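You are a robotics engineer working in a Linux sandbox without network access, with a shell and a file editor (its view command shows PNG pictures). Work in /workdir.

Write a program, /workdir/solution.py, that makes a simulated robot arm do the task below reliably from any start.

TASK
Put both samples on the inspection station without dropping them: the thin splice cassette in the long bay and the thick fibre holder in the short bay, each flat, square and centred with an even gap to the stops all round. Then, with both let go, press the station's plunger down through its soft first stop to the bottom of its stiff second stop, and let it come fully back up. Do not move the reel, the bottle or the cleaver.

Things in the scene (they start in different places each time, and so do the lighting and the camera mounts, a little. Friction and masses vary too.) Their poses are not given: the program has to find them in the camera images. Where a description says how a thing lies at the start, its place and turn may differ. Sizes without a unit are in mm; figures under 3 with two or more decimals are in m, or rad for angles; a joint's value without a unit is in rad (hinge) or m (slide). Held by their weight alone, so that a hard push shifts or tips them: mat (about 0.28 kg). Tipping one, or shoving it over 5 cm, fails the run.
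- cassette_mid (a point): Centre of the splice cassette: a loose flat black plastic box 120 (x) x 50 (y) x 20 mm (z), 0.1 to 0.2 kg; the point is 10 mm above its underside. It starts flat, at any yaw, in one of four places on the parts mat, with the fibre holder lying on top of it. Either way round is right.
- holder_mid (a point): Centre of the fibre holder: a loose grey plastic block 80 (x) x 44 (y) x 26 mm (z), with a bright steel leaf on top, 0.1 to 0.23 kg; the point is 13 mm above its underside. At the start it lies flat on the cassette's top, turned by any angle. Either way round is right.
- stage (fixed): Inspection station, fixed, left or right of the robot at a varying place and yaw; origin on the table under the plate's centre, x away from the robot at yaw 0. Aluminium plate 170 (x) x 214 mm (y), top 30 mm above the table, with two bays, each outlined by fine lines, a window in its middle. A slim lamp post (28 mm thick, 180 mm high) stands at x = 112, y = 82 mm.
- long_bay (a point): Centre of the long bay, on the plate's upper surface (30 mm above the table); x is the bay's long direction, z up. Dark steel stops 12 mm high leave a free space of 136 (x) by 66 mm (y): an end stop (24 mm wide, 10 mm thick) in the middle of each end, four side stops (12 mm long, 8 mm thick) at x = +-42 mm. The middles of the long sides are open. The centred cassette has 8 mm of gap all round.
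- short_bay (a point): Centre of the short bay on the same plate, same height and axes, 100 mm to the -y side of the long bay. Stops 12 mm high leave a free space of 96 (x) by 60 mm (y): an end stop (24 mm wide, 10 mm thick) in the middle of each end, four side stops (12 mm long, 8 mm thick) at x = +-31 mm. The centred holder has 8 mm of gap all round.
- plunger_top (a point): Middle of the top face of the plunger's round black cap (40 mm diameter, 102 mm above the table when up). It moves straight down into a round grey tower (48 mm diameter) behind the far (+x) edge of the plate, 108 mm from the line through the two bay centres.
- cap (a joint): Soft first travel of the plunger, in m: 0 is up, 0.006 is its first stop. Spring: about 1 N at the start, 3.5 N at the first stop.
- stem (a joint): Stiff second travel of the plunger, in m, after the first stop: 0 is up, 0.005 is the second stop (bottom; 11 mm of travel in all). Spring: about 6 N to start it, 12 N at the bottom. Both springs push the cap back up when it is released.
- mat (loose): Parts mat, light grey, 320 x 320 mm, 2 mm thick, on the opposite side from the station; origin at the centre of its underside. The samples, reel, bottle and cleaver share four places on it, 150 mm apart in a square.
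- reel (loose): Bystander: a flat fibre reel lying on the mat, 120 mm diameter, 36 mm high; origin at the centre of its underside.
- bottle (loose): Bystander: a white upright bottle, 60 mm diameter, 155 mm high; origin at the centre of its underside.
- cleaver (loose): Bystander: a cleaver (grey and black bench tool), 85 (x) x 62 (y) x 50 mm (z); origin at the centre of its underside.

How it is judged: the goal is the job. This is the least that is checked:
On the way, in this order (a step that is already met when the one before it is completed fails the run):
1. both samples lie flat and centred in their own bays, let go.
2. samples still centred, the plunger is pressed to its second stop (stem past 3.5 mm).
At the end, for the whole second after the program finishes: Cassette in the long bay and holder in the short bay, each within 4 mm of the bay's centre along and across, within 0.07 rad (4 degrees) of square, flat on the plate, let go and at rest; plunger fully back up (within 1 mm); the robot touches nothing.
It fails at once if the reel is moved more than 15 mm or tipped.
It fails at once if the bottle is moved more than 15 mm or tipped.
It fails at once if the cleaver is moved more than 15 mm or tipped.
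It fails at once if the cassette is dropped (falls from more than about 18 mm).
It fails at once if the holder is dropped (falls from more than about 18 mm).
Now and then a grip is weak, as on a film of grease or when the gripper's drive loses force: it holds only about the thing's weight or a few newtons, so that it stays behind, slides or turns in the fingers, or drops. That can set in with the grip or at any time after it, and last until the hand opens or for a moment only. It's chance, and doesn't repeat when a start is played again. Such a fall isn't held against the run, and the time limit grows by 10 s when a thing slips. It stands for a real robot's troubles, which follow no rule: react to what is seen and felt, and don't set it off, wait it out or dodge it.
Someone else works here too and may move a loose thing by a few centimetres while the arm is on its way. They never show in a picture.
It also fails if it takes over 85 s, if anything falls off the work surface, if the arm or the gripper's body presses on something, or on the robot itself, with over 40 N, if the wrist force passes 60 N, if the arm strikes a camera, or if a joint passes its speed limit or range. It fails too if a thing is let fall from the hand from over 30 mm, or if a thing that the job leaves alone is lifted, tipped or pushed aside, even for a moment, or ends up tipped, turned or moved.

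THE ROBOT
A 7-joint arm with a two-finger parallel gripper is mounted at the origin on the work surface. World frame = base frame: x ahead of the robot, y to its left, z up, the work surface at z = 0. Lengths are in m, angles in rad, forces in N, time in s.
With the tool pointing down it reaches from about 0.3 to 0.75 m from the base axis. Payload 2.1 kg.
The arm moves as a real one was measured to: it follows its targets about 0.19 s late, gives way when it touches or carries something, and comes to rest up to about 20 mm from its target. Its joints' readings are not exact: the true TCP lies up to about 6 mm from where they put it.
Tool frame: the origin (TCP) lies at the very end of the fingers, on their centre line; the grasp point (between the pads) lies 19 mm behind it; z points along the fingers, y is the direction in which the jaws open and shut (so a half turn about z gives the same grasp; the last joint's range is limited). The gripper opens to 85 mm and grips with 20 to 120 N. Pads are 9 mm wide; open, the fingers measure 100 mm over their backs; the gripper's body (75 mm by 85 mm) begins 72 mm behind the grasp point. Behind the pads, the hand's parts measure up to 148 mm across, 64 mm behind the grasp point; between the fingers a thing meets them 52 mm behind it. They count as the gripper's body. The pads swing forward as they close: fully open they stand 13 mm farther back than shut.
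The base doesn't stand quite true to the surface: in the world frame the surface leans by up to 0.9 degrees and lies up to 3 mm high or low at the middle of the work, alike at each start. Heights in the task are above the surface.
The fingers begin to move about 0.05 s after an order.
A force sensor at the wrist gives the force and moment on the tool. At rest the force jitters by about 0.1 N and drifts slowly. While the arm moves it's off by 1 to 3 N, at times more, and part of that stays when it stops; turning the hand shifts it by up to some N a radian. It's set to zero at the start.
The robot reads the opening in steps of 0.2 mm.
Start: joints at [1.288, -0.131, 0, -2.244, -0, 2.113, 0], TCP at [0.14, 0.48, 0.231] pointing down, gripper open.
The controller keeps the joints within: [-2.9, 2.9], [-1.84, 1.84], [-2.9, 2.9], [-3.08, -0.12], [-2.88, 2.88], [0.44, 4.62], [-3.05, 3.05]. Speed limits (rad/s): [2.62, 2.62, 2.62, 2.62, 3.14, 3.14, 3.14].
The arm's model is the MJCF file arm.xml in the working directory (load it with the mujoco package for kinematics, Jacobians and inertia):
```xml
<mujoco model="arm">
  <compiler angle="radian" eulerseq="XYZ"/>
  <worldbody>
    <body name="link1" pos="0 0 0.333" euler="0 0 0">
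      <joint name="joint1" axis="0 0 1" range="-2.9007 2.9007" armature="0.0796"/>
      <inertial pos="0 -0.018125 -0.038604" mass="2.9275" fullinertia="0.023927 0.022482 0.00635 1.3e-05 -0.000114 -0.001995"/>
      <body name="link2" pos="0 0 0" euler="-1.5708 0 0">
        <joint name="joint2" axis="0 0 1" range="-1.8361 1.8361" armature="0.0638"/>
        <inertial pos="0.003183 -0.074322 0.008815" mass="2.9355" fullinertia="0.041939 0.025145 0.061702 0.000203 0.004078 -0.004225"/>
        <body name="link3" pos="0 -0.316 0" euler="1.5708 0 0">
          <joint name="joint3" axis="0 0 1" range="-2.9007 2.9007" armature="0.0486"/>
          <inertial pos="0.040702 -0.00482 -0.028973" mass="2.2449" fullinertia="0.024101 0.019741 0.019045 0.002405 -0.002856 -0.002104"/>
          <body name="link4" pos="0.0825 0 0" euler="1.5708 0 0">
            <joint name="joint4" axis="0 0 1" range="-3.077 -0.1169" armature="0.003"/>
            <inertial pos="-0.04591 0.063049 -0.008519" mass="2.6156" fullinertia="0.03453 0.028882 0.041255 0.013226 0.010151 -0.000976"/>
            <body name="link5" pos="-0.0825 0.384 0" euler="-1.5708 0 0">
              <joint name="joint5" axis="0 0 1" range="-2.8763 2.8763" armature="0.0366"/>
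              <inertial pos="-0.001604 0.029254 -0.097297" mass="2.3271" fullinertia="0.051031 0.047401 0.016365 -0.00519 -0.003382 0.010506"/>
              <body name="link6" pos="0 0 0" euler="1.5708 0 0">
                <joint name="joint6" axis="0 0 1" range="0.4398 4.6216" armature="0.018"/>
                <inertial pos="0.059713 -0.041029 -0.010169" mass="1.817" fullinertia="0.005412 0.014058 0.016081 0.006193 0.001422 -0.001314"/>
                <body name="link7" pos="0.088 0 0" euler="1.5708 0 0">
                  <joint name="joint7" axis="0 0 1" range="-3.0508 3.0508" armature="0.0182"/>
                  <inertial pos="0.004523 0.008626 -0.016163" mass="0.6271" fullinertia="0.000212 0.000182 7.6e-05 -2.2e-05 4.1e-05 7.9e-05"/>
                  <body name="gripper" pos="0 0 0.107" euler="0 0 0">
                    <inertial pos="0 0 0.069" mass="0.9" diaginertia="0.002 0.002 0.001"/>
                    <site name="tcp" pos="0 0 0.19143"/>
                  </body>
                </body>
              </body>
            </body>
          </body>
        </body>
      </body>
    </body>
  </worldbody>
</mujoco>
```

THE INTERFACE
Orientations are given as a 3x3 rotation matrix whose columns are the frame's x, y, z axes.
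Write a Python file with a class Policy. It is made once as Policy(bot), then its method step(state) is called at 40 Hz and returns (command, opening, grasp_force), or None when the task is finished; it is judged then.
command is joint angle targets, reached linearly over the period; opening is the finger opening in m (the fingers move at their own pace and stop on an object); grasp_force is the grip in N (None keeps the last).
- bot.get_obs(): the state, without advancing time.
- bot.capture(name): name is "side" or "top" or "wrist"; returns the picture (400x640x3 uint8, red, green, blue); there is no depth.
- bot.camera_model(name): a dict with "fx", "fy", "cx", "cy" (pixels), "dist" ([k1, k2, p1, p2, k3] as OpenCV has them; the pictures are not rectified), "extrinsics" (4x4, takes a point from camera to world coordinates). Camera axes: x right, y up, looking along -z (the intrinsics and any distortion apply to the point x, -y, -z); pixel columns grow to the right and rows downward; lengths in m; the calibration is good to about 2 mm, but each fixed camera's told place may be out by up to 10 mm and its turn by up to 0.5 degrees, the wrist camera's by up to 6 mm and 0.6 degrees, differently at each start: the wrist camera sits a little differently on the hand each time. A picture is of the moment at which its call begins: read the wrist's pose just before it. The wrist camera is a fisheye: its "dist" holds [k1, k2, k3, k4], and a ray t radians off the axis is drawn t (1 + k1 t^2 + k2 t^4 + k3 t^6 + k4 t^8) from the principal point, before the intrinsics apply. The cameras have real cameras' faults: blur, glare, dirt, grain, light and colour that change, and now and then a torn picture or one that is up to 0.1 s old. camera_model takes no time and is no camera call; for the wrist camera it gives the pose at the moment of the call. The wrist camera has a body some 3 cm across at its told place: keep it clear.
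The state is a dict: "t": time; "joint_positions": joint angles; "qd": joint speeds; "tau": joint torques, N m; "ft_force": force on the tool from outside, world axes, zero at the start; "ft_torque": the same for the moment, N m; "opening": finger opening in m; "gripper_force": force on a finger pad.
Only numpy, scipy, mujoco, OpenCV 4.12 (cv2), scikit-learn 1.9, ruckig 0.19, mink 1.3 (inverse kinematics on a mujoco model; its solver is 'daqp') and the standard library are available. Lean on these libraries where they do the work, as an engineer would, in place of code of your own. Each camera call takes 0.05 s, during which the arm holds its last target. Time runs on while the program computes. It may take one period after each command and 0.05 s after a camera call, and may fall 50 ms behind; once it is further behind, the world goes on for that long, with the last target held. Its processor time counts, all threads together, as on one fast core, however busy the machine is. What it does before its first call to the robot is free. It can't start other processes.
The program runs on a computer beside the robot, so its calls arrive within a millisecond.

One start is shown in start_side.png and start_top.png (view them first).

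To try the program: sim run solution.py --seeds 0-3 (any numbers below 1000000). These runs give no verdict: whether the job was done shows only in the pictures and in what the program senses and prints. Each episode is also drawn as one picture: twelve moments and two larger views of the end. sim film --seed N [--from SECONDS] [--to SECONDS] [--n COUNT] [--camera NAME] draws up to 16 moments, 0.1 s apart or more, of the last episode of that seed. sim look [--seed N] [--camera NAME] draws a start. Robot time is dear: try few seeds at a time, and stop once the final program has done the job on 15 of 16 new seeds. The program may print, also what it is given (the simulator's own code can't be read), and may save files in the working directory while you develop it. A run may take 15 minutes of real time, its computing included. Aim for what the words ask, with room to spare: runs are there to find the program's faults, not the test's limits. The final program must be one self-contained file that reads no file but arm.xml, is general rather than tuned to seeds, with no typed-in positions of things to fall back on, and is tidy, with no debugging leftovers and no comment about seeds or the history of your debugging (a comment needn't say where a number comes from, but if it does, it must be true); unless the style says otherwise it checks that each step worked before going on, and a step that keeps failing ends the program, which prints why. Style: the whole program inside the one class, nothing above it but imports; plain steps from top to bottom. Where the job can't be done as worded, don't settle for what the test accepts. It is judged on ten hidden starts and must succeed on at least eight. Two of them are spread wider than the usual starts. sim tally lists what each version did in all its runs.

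```bash
cd /workdir; ls -la; sim --help; nproc
```

View /workdir/start_side.png

View /workdir/start_top.png

```text
total 540
drwxr-xr-x  3 agent agent   4096 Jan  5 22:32 .
drwxr-xr-x 23 root  root    4096 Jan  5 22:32 ..
-rw-r--r--  1 agent agent   2522 Jan  1  1970 arm.xml
drwxr-xr-x  2 agent agent   4096 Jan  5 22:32 pics
-rw-r--r--  1 agent agent 291697 Jan  1  1970 start_side.png
-rw-r--r--  1 agent agent 240199 Jan  1  1970 start_top.png
usage: sim [-h] {run,look,film,tally} ...

positional arguments:
  {run,look,film,tally}

options:
  -h, --help            show this help message and exit
4
```

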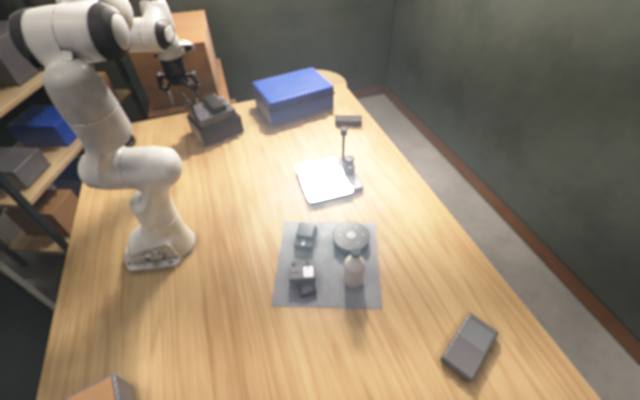

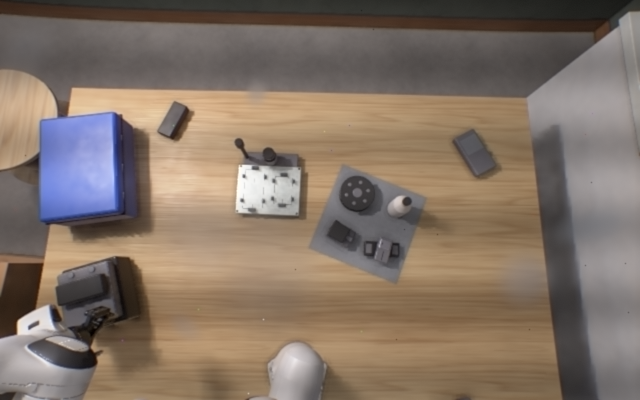

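```bash
cd /workdir; for c in run look film tally; do sim $c --help; done; for s in 1 2 3 4 5 6; do sim look --seed $s --camera top; done; sim look --seed 1 --camera wrist; ls pics; python -c "import matplotlib; print('mpl')"
```

```text
usage: sim run [-h] [--seeds SEEDS] [--film] program

positional arguments:
  program

options:
  -h, --help     show this help message and exit
  --seeds SEEDS
  --film
usage: sim look [-h] [--seed SEED] [--camera CAMERA]

options:
  -h, --help       show this help message and exit
  --seed SEED
  --camera CAMERA
usage: sim film [-h] [--seed SEED] [--from START] [--to STOP] [--n N]
                [--camera CAMERA]

options:
  -h, --help       show this help message and exit
  --seed SEED
  --from START
  --to STOP
  --n N
  --camera CAMERA
usage: sim tally [-h] [program]

positional arguments:
  program

options:
  -h, --help  show this help message and exit
picture: /workdir/pics/look_1.png
picture: /workdir/pics/look_2.png
picture: /workdir/pics/look_3.png
picture: /workdir/pics/look_4.png
picture: /workdir/pics/look_5.png
picture: /workdir/pics/look_6.png
picture: /workdir/pics/look_7.png
look_1.png
look_2.png
look_3.png
look_4.png
look_5.png
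look_6.png
look_7.png
Traceback (most recent call last):
  File "<string>", line 1, in <module>
    import matplotlib; print('mpl')
    ^^^^^^^^^^^^^^^^^
ModuleNotFoundError: No module named 'matplotlib'
```

```bash
cd /workdir; python -c "
import cv2,numpy as np
I=[cv2.imread(f'pics/look_{i}.png') for i in range(1,8)]
print([i.shape for i in I])
cv2.imwrite('m.png',np.vstack([np.hstack(I[i:i+2]) for i in (0,2,4)]))"
```

View /workdir/m.png

View /workdir/pics/look_7.png

```text
[(400, 640, 3), (400, 640, 3), (400, 640, 3), (400, 640, 3), (400, 640, 3), (400, 640, 3), (400, 640, 3)]
```

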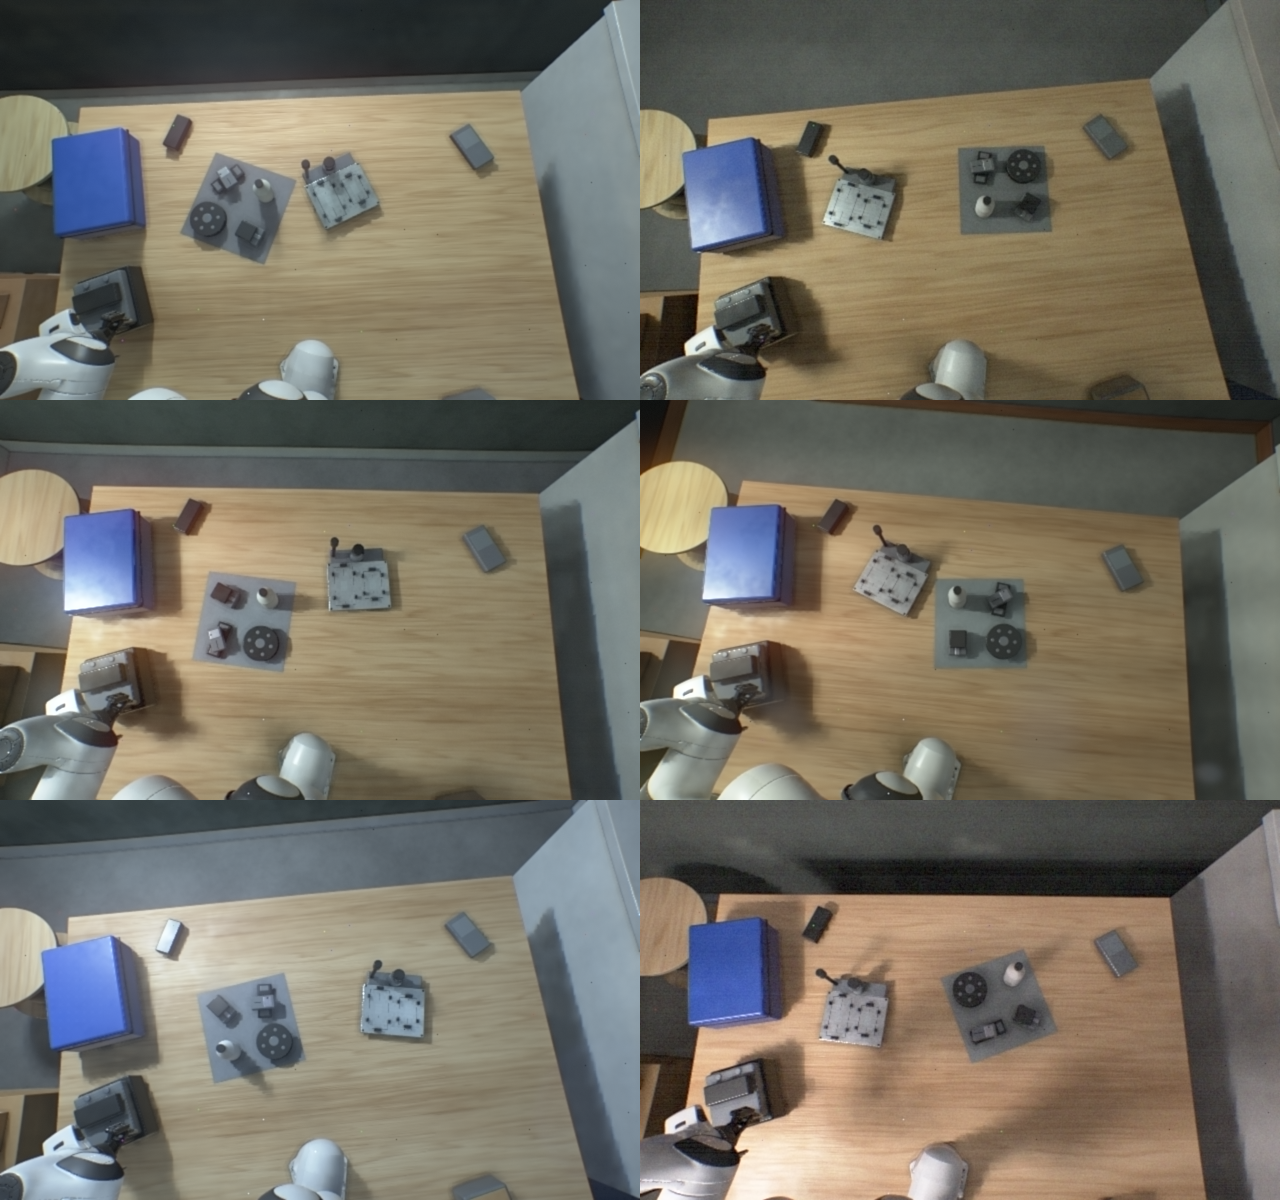

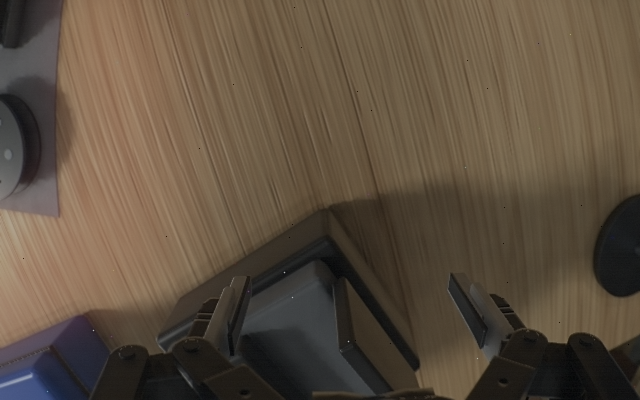

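```bash
cd /workdir; mkdir -p d; cat > e0.py <<'E'
import numpy as np, mujoco, pickle, time, os
np.set_printoptions(precision=4,suppress=True)
class Policy:
    def __init__(s,bot):
        s.bot=bot
        m=mujoco.MjModel.from_xml_path('arm.xml');d=mujoco.MjData(m)
        o=bot.get_obs();d.qpos[:]=o['joint_positions'];mujoco.mj_forward(m,d)
        T=np.eye(4);T[:3,:3]=d.site_xmat[0].reshape(3,3);T[:3,3]=d.site_xpos[0]
        out={}
        for n in('top','side','wrist'):
            out[n]=(bot.camera_model(n),[bot.capture(n) for _ in range(3)])
            print(n,out[n][0])
        print(o,T,np.linalg.inv(T)@np.array(out['wrist'][0]['extrinsics']))
        pickle.dump(out,open('d/start_%d.pkl'%int(abs(np.array(out['top'][0]['extrinsics'])[0,3])*1e6),'wb'))
    def step(s,st): return None
E
sim run e0.py --seeds 0-1; ls d
```

```text
seed 0: ran (1.75 s)
  peaks (forces smoothed over 0.04 s; joint_speed as a share of its limit): {'wrist_N': 0.03, 'joint_speed': 0.0}
  printed:
    top {'fx': 352.43333333333334, 'fy': 352.43333333333334, 'cx': 319.5, 'cy': 199.5, 'dist': array([-0.05,  0.06,  0.  ,  0.  ,  0.  ]), 'extrinsics': array([[-0.0281,  0.9765, -0.2139,  0.2833],
           [-0.9996, -0.0292, -0.002 , -0.0654],
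           [-0.0082,  0.2138,  0.9769,  1.2016],
           [ 0.    ,  0.    ,  0.    ,  1.    ]])}
    side {'fx': 332.2857142857143, 'fy': 332.2857142857143, 'cx': 324.6428571428571, 'cy': 200.92857142857142, 'dist': array([-0.0238,  0.    ,  0.    ,  0.    ,  0.    ]), 'extrinsics': array([[ 0.9504,  0.2157, -0.2239,  0.2702],
           [-0.3109,  0.6706, -0.6736, -0.827 ],
           [ 0.0048,  0.7098,  0.7044,  0.8831],
           [ 0.    ,  0.    ,  0.    ,  1.    ]])}
    wrist {'fx': 419.3, 'fy': 419.0, 'cx': 319.5, 'cy': 199.5, 'dist': array([-0.012,  0.   ,  0.   ,  0.   ]), 'extrinsics': array([[-0.9602, -0.2677, -0.0799,  0.1339],
           [ 0.2793, -0.9206, -0.2728,  0.3968],
           [-0.0006, -0.2843,  0.9587,  0.4013],
           [ 0.    ,  0.    ,  0.    ,  1.    ]])}
    {'t': 0.0, 'joint_positions': array([ 1.288 , -0.1265,  0.    , -2.2436, -0.    ,  2.1127,  0.    ]), 'qd': array([-0.0029, -0.0016, -0.0028, -0.0003,  0.0014,  0.0042,  0.0007]), 'tau': array([  0.0653, -27.2292,  -0.0316,  23.4718,   0.6802,   2.4939,
            -0.0063]), 'ft_force': array([0., 0., 0.]), 'ft_torque': array([-0.0035, -0.0023, -0.0053]), 'gripper_force': 0.0, 'opening': 0.085424} [[ 0.279   0.9603 -0.0012  0.1394]
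     [ 0.9603 -0.279  -0.0042  0.4798]
     [-0.0044 -0.     -1.      0.2291]
     [ 0.      0.      0.      1.    ]] [[ 0.0003 -0.9575 -0.2885 -0.082 ]
     [-1.     -0.0001 -0.0006  0.0178]
     [ 0.0006  0.2885 -0.9575 -0.1719]
     [ 0.      0.      0.      1.    ]]
seed 1: ran (1.75 s)
  peaks (forces smoothed over 0.04 s; joint_speed as a share of its limit): {'wrist_N': 0.03, 'joint_speed': 0.0}
  printed:
    top {'fx': 352.43333333333334, 'fy': 352.43333333333334, 'cx': 319.5, 'cy': 199.5, 'dist': array([-0.05,  0.06,  0.  ,  0.  ,  0.  ]), 'extrinsics': array([[-0.0396,  0.9742, -0.222 ,  0.2607],
           [-0.9991, -0.0426, -0.0087, -0.0534],
           [-0.0179,  0.2214,  0.975 ,  1.2194],
           [ 0.    ,  0.    ,  0.    ,  1.    ]])}
    side {'fx': 332.2857142857143, 'fy': 332.2857142857143, 'cx': 324.6428571428571, 'cy': 200.92857142857142, 'dist': array([-0.0238,  0.    ,  0.    ,  0.    ,  0.    ]), 'extrinsics': array([[ 0.9418,  0.2519, -0.2228,  0.2698],
           [-0.3358,  0.668 , -0.6641, -0.8131],
           [-0.0184,  0.7002,  0.7137,  0.8981],
           [ 0.    ,  0.    ,  0.    ,  1.    ]])}
    wrist {'fx': 419.3, 'fy': 419.0, 'cx': 319.5, 'cy': 199.5, 'dist': array([-0.012,  0.   ,  0.   ,  0.   ]), 'extrinsics': array([[-0.9602, -0.2677, -0.0799,  0.1339],
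           [ 0.2793, -0.9206, -0.2728,  0.3968],
           [-0.0006, -0.2843,  0.9587,  0.4013],
           [ 0.    ,  0.    ,  0.    ,  1.    ]])}
    {'t': 0.0, 'joint_positions': array([ 1.288 , -0.1265,  0.    , -2.2436,  0.    ,  2.1127, -0.    ]), 'qd': array([-0.0024, -0.0005,  0.0029,  0.0023,  0.0017,  0.0019,  0.0015]), 'tau': array([  0.0671, -27.216 ,  -0.0253,  23.4876,   0.692 ,   2.499 ,
            -0.0065]), 'ft_force': array([0., 0., 0.]), 'ft_torque': array([ 0.0052, -0.0119,  0.0035]), 'gripper_force': 0.0, 'opening': 0.085424} [[ 0.279   0.9603 -0.0012  0.1394]
     [ 0.9603 -0.279  -0.0042  0.4798]
     [-0.0044 -0.     -1.      0.2291]
     [ 0.      0.      0.      1.    ]] [[ 0.0003 -0.9575 -0.2885 -0.082 ]
     [-1.     -0.0001 -0.0006  0.0178]
     [ 0.0006  0.2885 -0.9575 -0.1719]
     [ 0.      0.      0.      1.    ]]
2 run
start_260748.pkl
start_283281.pkl
```

```bash
cd /workdir; sim run e0.py --seeds 2-11 | grep seed; cat > rect.py <<'E'
import numpy as np,cv2,pickle,glob,os
def proj(cam,P):
    E=np.array(cam['extrinsics']);p=(P-E[:3,3])@E[:3,:3]*[1,-1,-1]
    x=p[...,:2]/p[...,2:];r2=(x**2).sum(-1,keepdims=True);k=cam['dist']
    return x*(1+k[0]*r2+k[1]*r2**2)*[cam['fx'],cam['fy']]+[cam['cx'],cam['cy']]
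out=[]
for f in sorted(glob.glob('d/start*'),key=os.path.getmtime):
    d=pickle.load(open(f,'rb'));cam,ims=d['top']
    X,Y=np.meshgrid(np.arange(.9,.15,-.002),np.arange(.6,-.6,-.002),indexing='ij')
    uv=proj(cam,np.stack([X,Y,X*0+.03],-1)).astype('f4')
    out.append(cv2.remap(np.median(ims,0).astype('u1'),uv,None,cv2.INTER_CUBIC)[...,::-1])
cv2.imwrite('m.png',np.vstack([np.hstack(out[i:i+3]) for i in range(0,12,3)]))
E
python rect.py
```

View /workdir/m.png

```text
seed 2: ran (1.75 s)
seed 3: ran (1.75 s)
seed 4: ran (1.75 s)
seed 5: ran (1.75 s)
seed 6: ran (1.75 s)
seed 7: ran (1.75 s)
seed 8: ran (1.75 s)
seed 9: ran (1.75 s)
seed 10: ran (1.75 s)
seed 11: ran (1.75 s)
```

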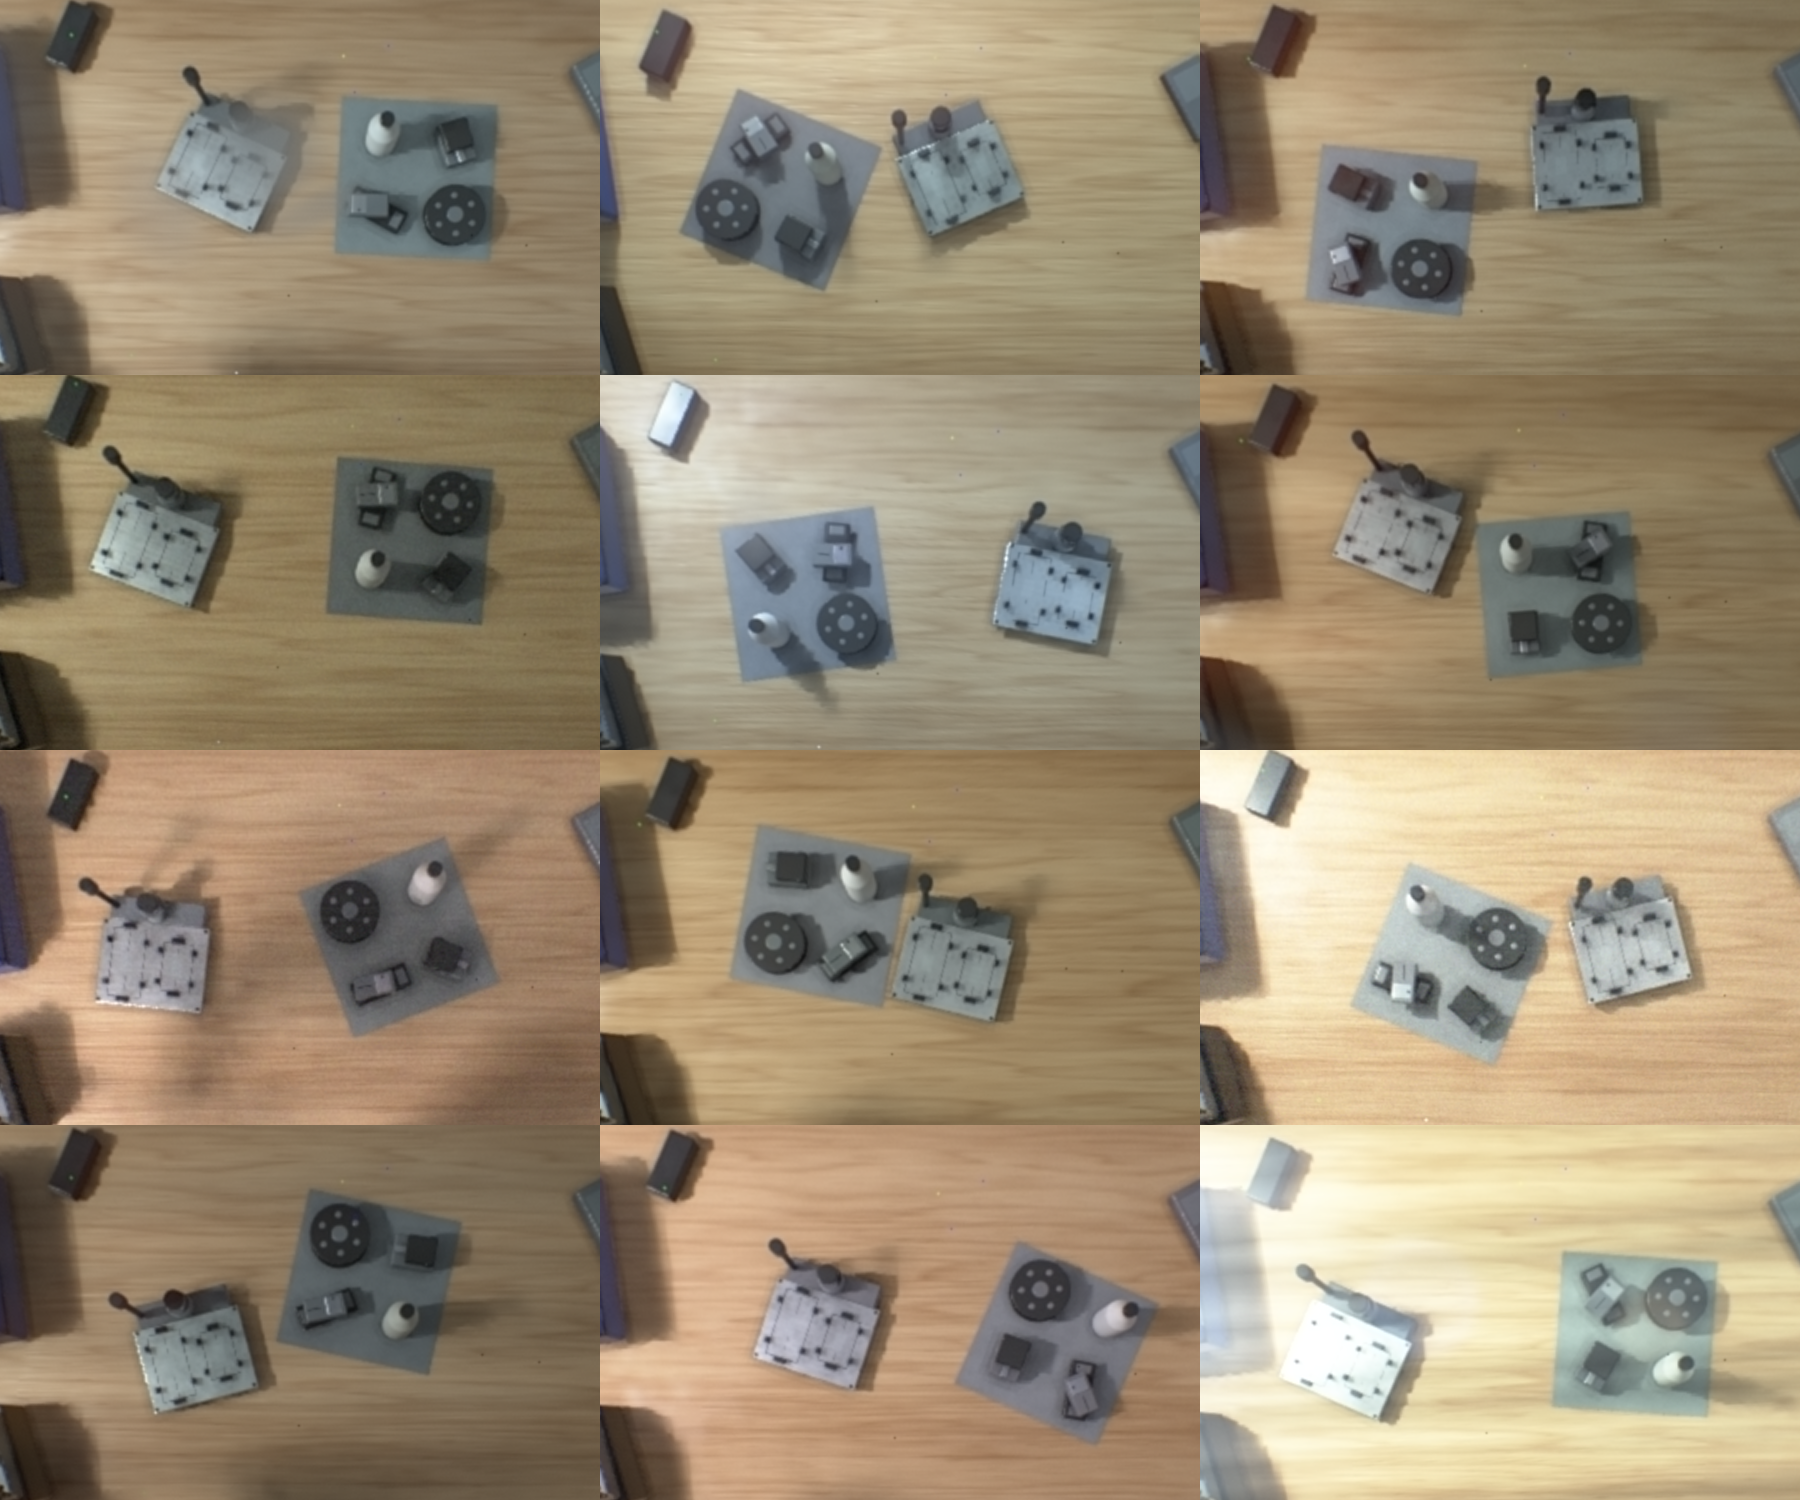

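```bash
cd /workdir; cat > base.py <<'E'
import cv2, mujoco, numpy as np, time, pickle
from scipy.spatial.transform import Rotation
class Base:
    STOPS=[(sx*(L+.005),y0,.010,.024) for y0,L in((.05,.068),(-.05,.048)) for sx in(-1,1)]+\
          [(sx*x,y0+sy*(W+.004),.012,.008) for y0,x,W in((.05,.042,.033),(-.05,.031,.030)) for sx in(-1,1) for sy in(-1,1)]
    @staticmethod
    def project(cam,P):
        E=cam['extrinsics'];p=(P-E[:3,3])@E[:3,:3]*[1,-1,-1];k=cam['dist']
        r=np.hypot(p[...,0],p[...,1])+1e-12
        if len(k)==4:
            t=np.arctan2(r,p[...,2]);s=t*(1+k[0]*t*t)/r
        else:
            t=(r/p[...,2])**2;s=(1+k[0]*t+k[1]*t*t)/p[...,2]
        return p[...,:2]*s[...,None]*[cam['fx'],cam['fy']]+[cam['cx'],cam['cy']]
    def plan(s,cam,im,c,half,z,res):
        xs=c[0]+np.arange(-half[0],half[0],res);ys=c[1]+np.arange(-half[1],half[1],res)
        X,Y=np.meshgrid(xs,ys,indexing='ij')
        return cv2.remap(im,s.project(cam,np.stack([X,Y,X*0+z],-1)).astype('f4'),None,cv2.INTER_LINEAR,borderMode=cv2.BORDER_REPLICATE),xs,ys
    def match(s,view,paint,rad,yaws):
        im,xs,ys=view;res=xs[1]-xs[0];n=int(rad/res);g=np.arange(-n,n+1)*res
        X,Y=np.meshgrid(g,g,indexing='ij');best=(-9,)
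        for a in yaws:
            t=paint(np.cos(a)*X+np.sin(a)*Y,np.cos(a)*Y-np.sin(a)*X).astype('f4')
            r=cv2.matchTemplate(im,t,cv2.TM_CCORR);_,v,_,(j,i)=cv2.minMaxLoc(r)
            if v>best[0]:best=(v,xs[i+n],ys[j+n],a)
        return best
    def coarse(s,cam,im):
        f=im.astype('f4')+8;g=np.log(f.mean(2))
        v,xs,ys=s.plan(cam,g,(.53,0),(.42,.7),.04,.003)
        bh=np.minimum(cv2.morphologyEx(v,cv2.MORPH_BLACKHAT,np.ones((7,7))),.3)
        def st(x,y):
            m=sum((abs(x-a)<w/2+.001)&(abs(y-b)<h/2+.001) for a,b,w,h in s.STOPS)>0
            p=(abs(x)<.082)&(abs(y)<.104)&~m
            return m/m.sum()-p/p.sum()
        S=s.match((bh,xs,ys),st,.135,np.radians(np.arange(-60,61,3)))
        ch=np.log(f[...,2]/f[...,0])
        def mt(x,y):
            d=np.maximum(abs(x),abs(y));a=(d<.16)&(d>.135);b=(d>.16)&(d<.18)
            return a/a.sum()-b/b.sum()
        M=s.match(s.plan(cam,ch,(.53,0),(.52,.8),0,.005),mt,.26,np.radians(np.arange(-45,45,3)))
        return S,M
E
cat > t1.py <<'E'
from base import *
import glob,os
b=Base();out=[];cv2.setNumThreads(1)
for f in sorted(glob.glob('d/start*'),key=os.path.getmtime):
    cam,ims=pickle.load(open(f,'rb'))['top'];im=np.median(ims,0).astype('u1')
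    t=time.time();S,M=b.coarse(cam,im);print(np.round(S,3),np.round(M,3),time.time()-t)
    for (v,x,y,a),h,z in((S,(.085,.107),.03),(M,(.16,.16),0),(M,(.075,.075),.03)):
        P=np.array([[1,1],[1,-1],[-1,-1],[-1,1]])*h@np.array([[np.cos(a),np.sin(a)],[-np.sin(a),np.cos(a)]])+[x,y]
        cv2.polylines(im,[b.project(cam,np.c_[P,[z]*4]).round().astype('i4')],True,(255,0,0))
    out.append(im[100:300,140:480,::-1])
cv2.imwrite('m.png',np.vstack([np.hstack(out[i:i+4]) for i in range(0,12,4)]))
E
python t1.py
```

View /workdir/m.png

```text
[ 0.208  0.557  0.158 -0.419] [ 0.316  0.55  -0.235 -0.052] 0.17402172088623047
[ 0.231  0.545 -0.121  0.419] [ 0.262  0.525  0.245 -0.367] 0.21833086013793945
[ 0.25   0.572 -0.172  0.052] [ 0.292  0.445  0.225 -0.105] 0.21555519104003906
[ 0.252  0.551  0.29  -0.367] [ 0.311  0.575 -0.22  -0.105] 0.20927166938781738
[ 0.249  0.464 -0.304 -0.209] [0.253 0.465 0.19  0.157] 0.2108309268951416
[ 0.244  0.578  0.206 -0.367] [ 0.319  0.47  -0.12   0.105] 0.15004706382751465
[ 0.25   0.47   0.296 -0.105] [ 0.298  0.53  -0.2    0.367] 0.1392371654510498
[ 0.241  0.461 -0.103 -0.262] [ 0.31   0.575  0.17  -0.209] 0.12849926948547363
[ 0.246  0.5   -0.259  0.262] [ 0.263  0.48   0.1   -0.367] 0.12669682502746582
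[0.25  0.431 0.209 0.262] [ 0.32   0.595 -0.14  -0.209] 0.1265566349029541
[ 0.254  0.482  0.167 -0.314] [ 0.348  0.47  -0.32  -0.419] 0.12757492065429688
[ 0.194  0.431  0.308 -0.419] [ 0.263  0.49  -0.275 -0.052] 0.12620830535888672
```

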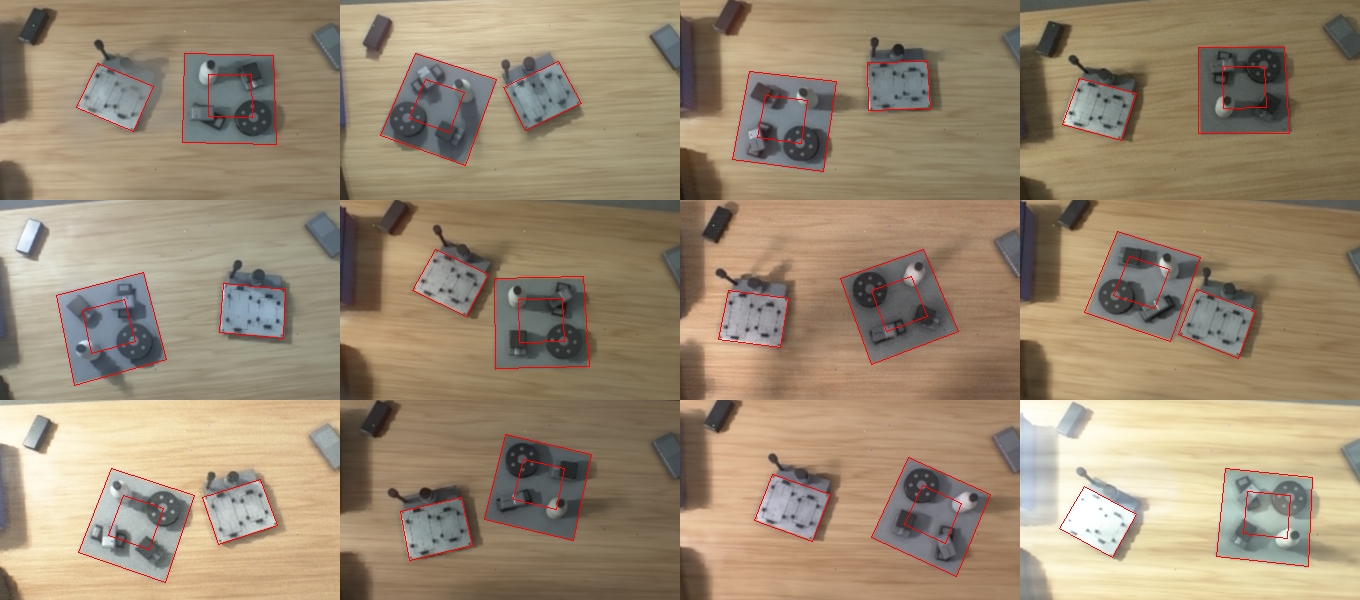

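```bash
cd /workdir; cat base.py > e1.py; cat >> e1.py <<'E'
class Policy(Base):
    def __init__(s,bot):
        cv2.setNumThreads(1)
        s.bot=bot;s.m=mujoco.MjModel.from_xml_path('arm.xml');s.d=mujoco.MjData(s.m)
        s.st=bot.get_obs();s.q=np.array(s.st['joint_positions']);T=s.fk(s.q)
        s.x=np.r_[T[:3,3],np.arctan2(T[1,0],T[0,0])];s.g=s.run();s.log=[];s.shots=[];s.open=.085
        s.bias=np.zeros(7);s.ki=0
    def fk(s,q):
        s.d.qpos[:]=q;mujoco.mj_kinematics(s.m,s.d);mujoco.mj_comPos(s.m,s.d)
        T=np.eye(4);T[:3,:3]=s.d.site_xmat[0].reshape(3,3);T[:3,3]=s.d.site_xpos[0];return T
    def ik(s,x):
        R=Rotation.from_euler('xz',[np.pi,x[3]]).as_matrix();J=np.zeros((6,7))
        for _ in range(3):
            T=s.fk(s.q);mujoco.mj_jacSite(s.m,s.d,J[:3],J[3:],0);J[:,2]=0
            s.q=s.q+np.linalg.pinv(J)@np.r_[x[:3]-T[:3,3],Rotation.from_matrix(R@T[:3,:3].T).as_rotvec()]
    def step(s,st):
        s.st=st
        try: next(s.g)
        except StopIteration:
            pickle.dump((s.log,s.shots,s.S,s.M),open('d/e1_%d.pkl'%(s.S[1]*1000),'wb'));return None
        s.ik(s.x);s.bias+=s.ki*.025*(s.q-st['joint_positions'])
        s.log.append((dict(st),s.q.copy(),s.bias.copy(),s.x.copy(),s.fk(st['joint_positions'])))
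        return s.q+s.bias,s.open,40
    def move(s,x,T):
        a=s.x.copy();n=int(T*40)
        for i in range(1,n+1):
            u=i/n;s.x=a+(np.array(x)-a)*u**3*(10-15*u+6*u*u);yield
    def wait(s,T):
        for i in range(int(T*40)):yield
    def look(s,x,T,name,ki=3):
        yield from s.move(x,T);yield from s.wait(.5);s.ki=ki;yield from s.wait(.8);s.ki=0
        s.shots.append((name,s.fk(s.bot.get_obs()['joint_positions']),s.bot.camera_model('wrist'),s.bot.capture('wrist')));yield
    def run(s):
        s.S,s.M=S,M=s.coarse(s.bot.camera_model('top'),s.bot.capture('top'))
        yield from s.move([*s.x[:2],.27,s.x[3]],.5)
        yield from s.look([S[1],S[2],.24,S[3]],2,'st_hi')
        yield from s.look([S[1]-.02,S[2],.15,S[3]+1.2],1.3,'st_a')
        yield from s.look([S[1]-.02,S[2],.15,S[3]-1.2],2,'st_b')
        yield from s.look([S[1]-.02,S[2],.15,S[3]],1.3,'st_c')
        s.open=.045
        yield from s.look([S[1],S[2],.07,S[3]],1,'st_lo')
        s.open=0
        yield from s.look([S[1],S[2],.24,S[3]],1,'closed')
        s.open=.085
        yield from s.look([M[1],M[2],.24,0],1.5,'mat')
        for k in range(4):
            a=M[3]+np.pi/4+k*np.pi/2
            yield from s.look([M[1]+.106*np.cos(a),M[2]+.106*np.sin(a),.185,0],1,'p%d'%k)
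E
sim run e1.py --seeds 0-1; ls d pics
```

```text
seed 0: ran (31.12 s, 0.05 s of it while the program computed)
  peaks (forces smoothed over 0.04 s; joint_speed as a share of its limit): {'wrist_N': 1.87, 'joint_speed': 0.65}
seed 1: ran (31.07 s)
  peaks (forces smoothed over 0.04 s; joint_speed as a share of its limit): {'wrist_N': 2.06, 'joint_speed': 0.66}
seed 0 drawn, picture: /workdir/pics/film_14_0.png
seed 1 drawn, picture: /workdir/pics/film_14_1.png
2 run
d:
e1_545.pkl
e1_557.pkl
start_256605.pkl
start_260748.pkl
start_262617.pkl
start_267550.pkl
start_272820.pkl
start_275639.pkl
start_275693.pkl
start_283281.pkl
start_288203.pkl
start_294692.pkl
start_298194.pkl
start_299884.pkl

pics:
film_14_0.png
film_14_1.png
look_1.png
look_2.png
look_3.png
look_4.png
look_5.png
look_6.png
look_7.png
```

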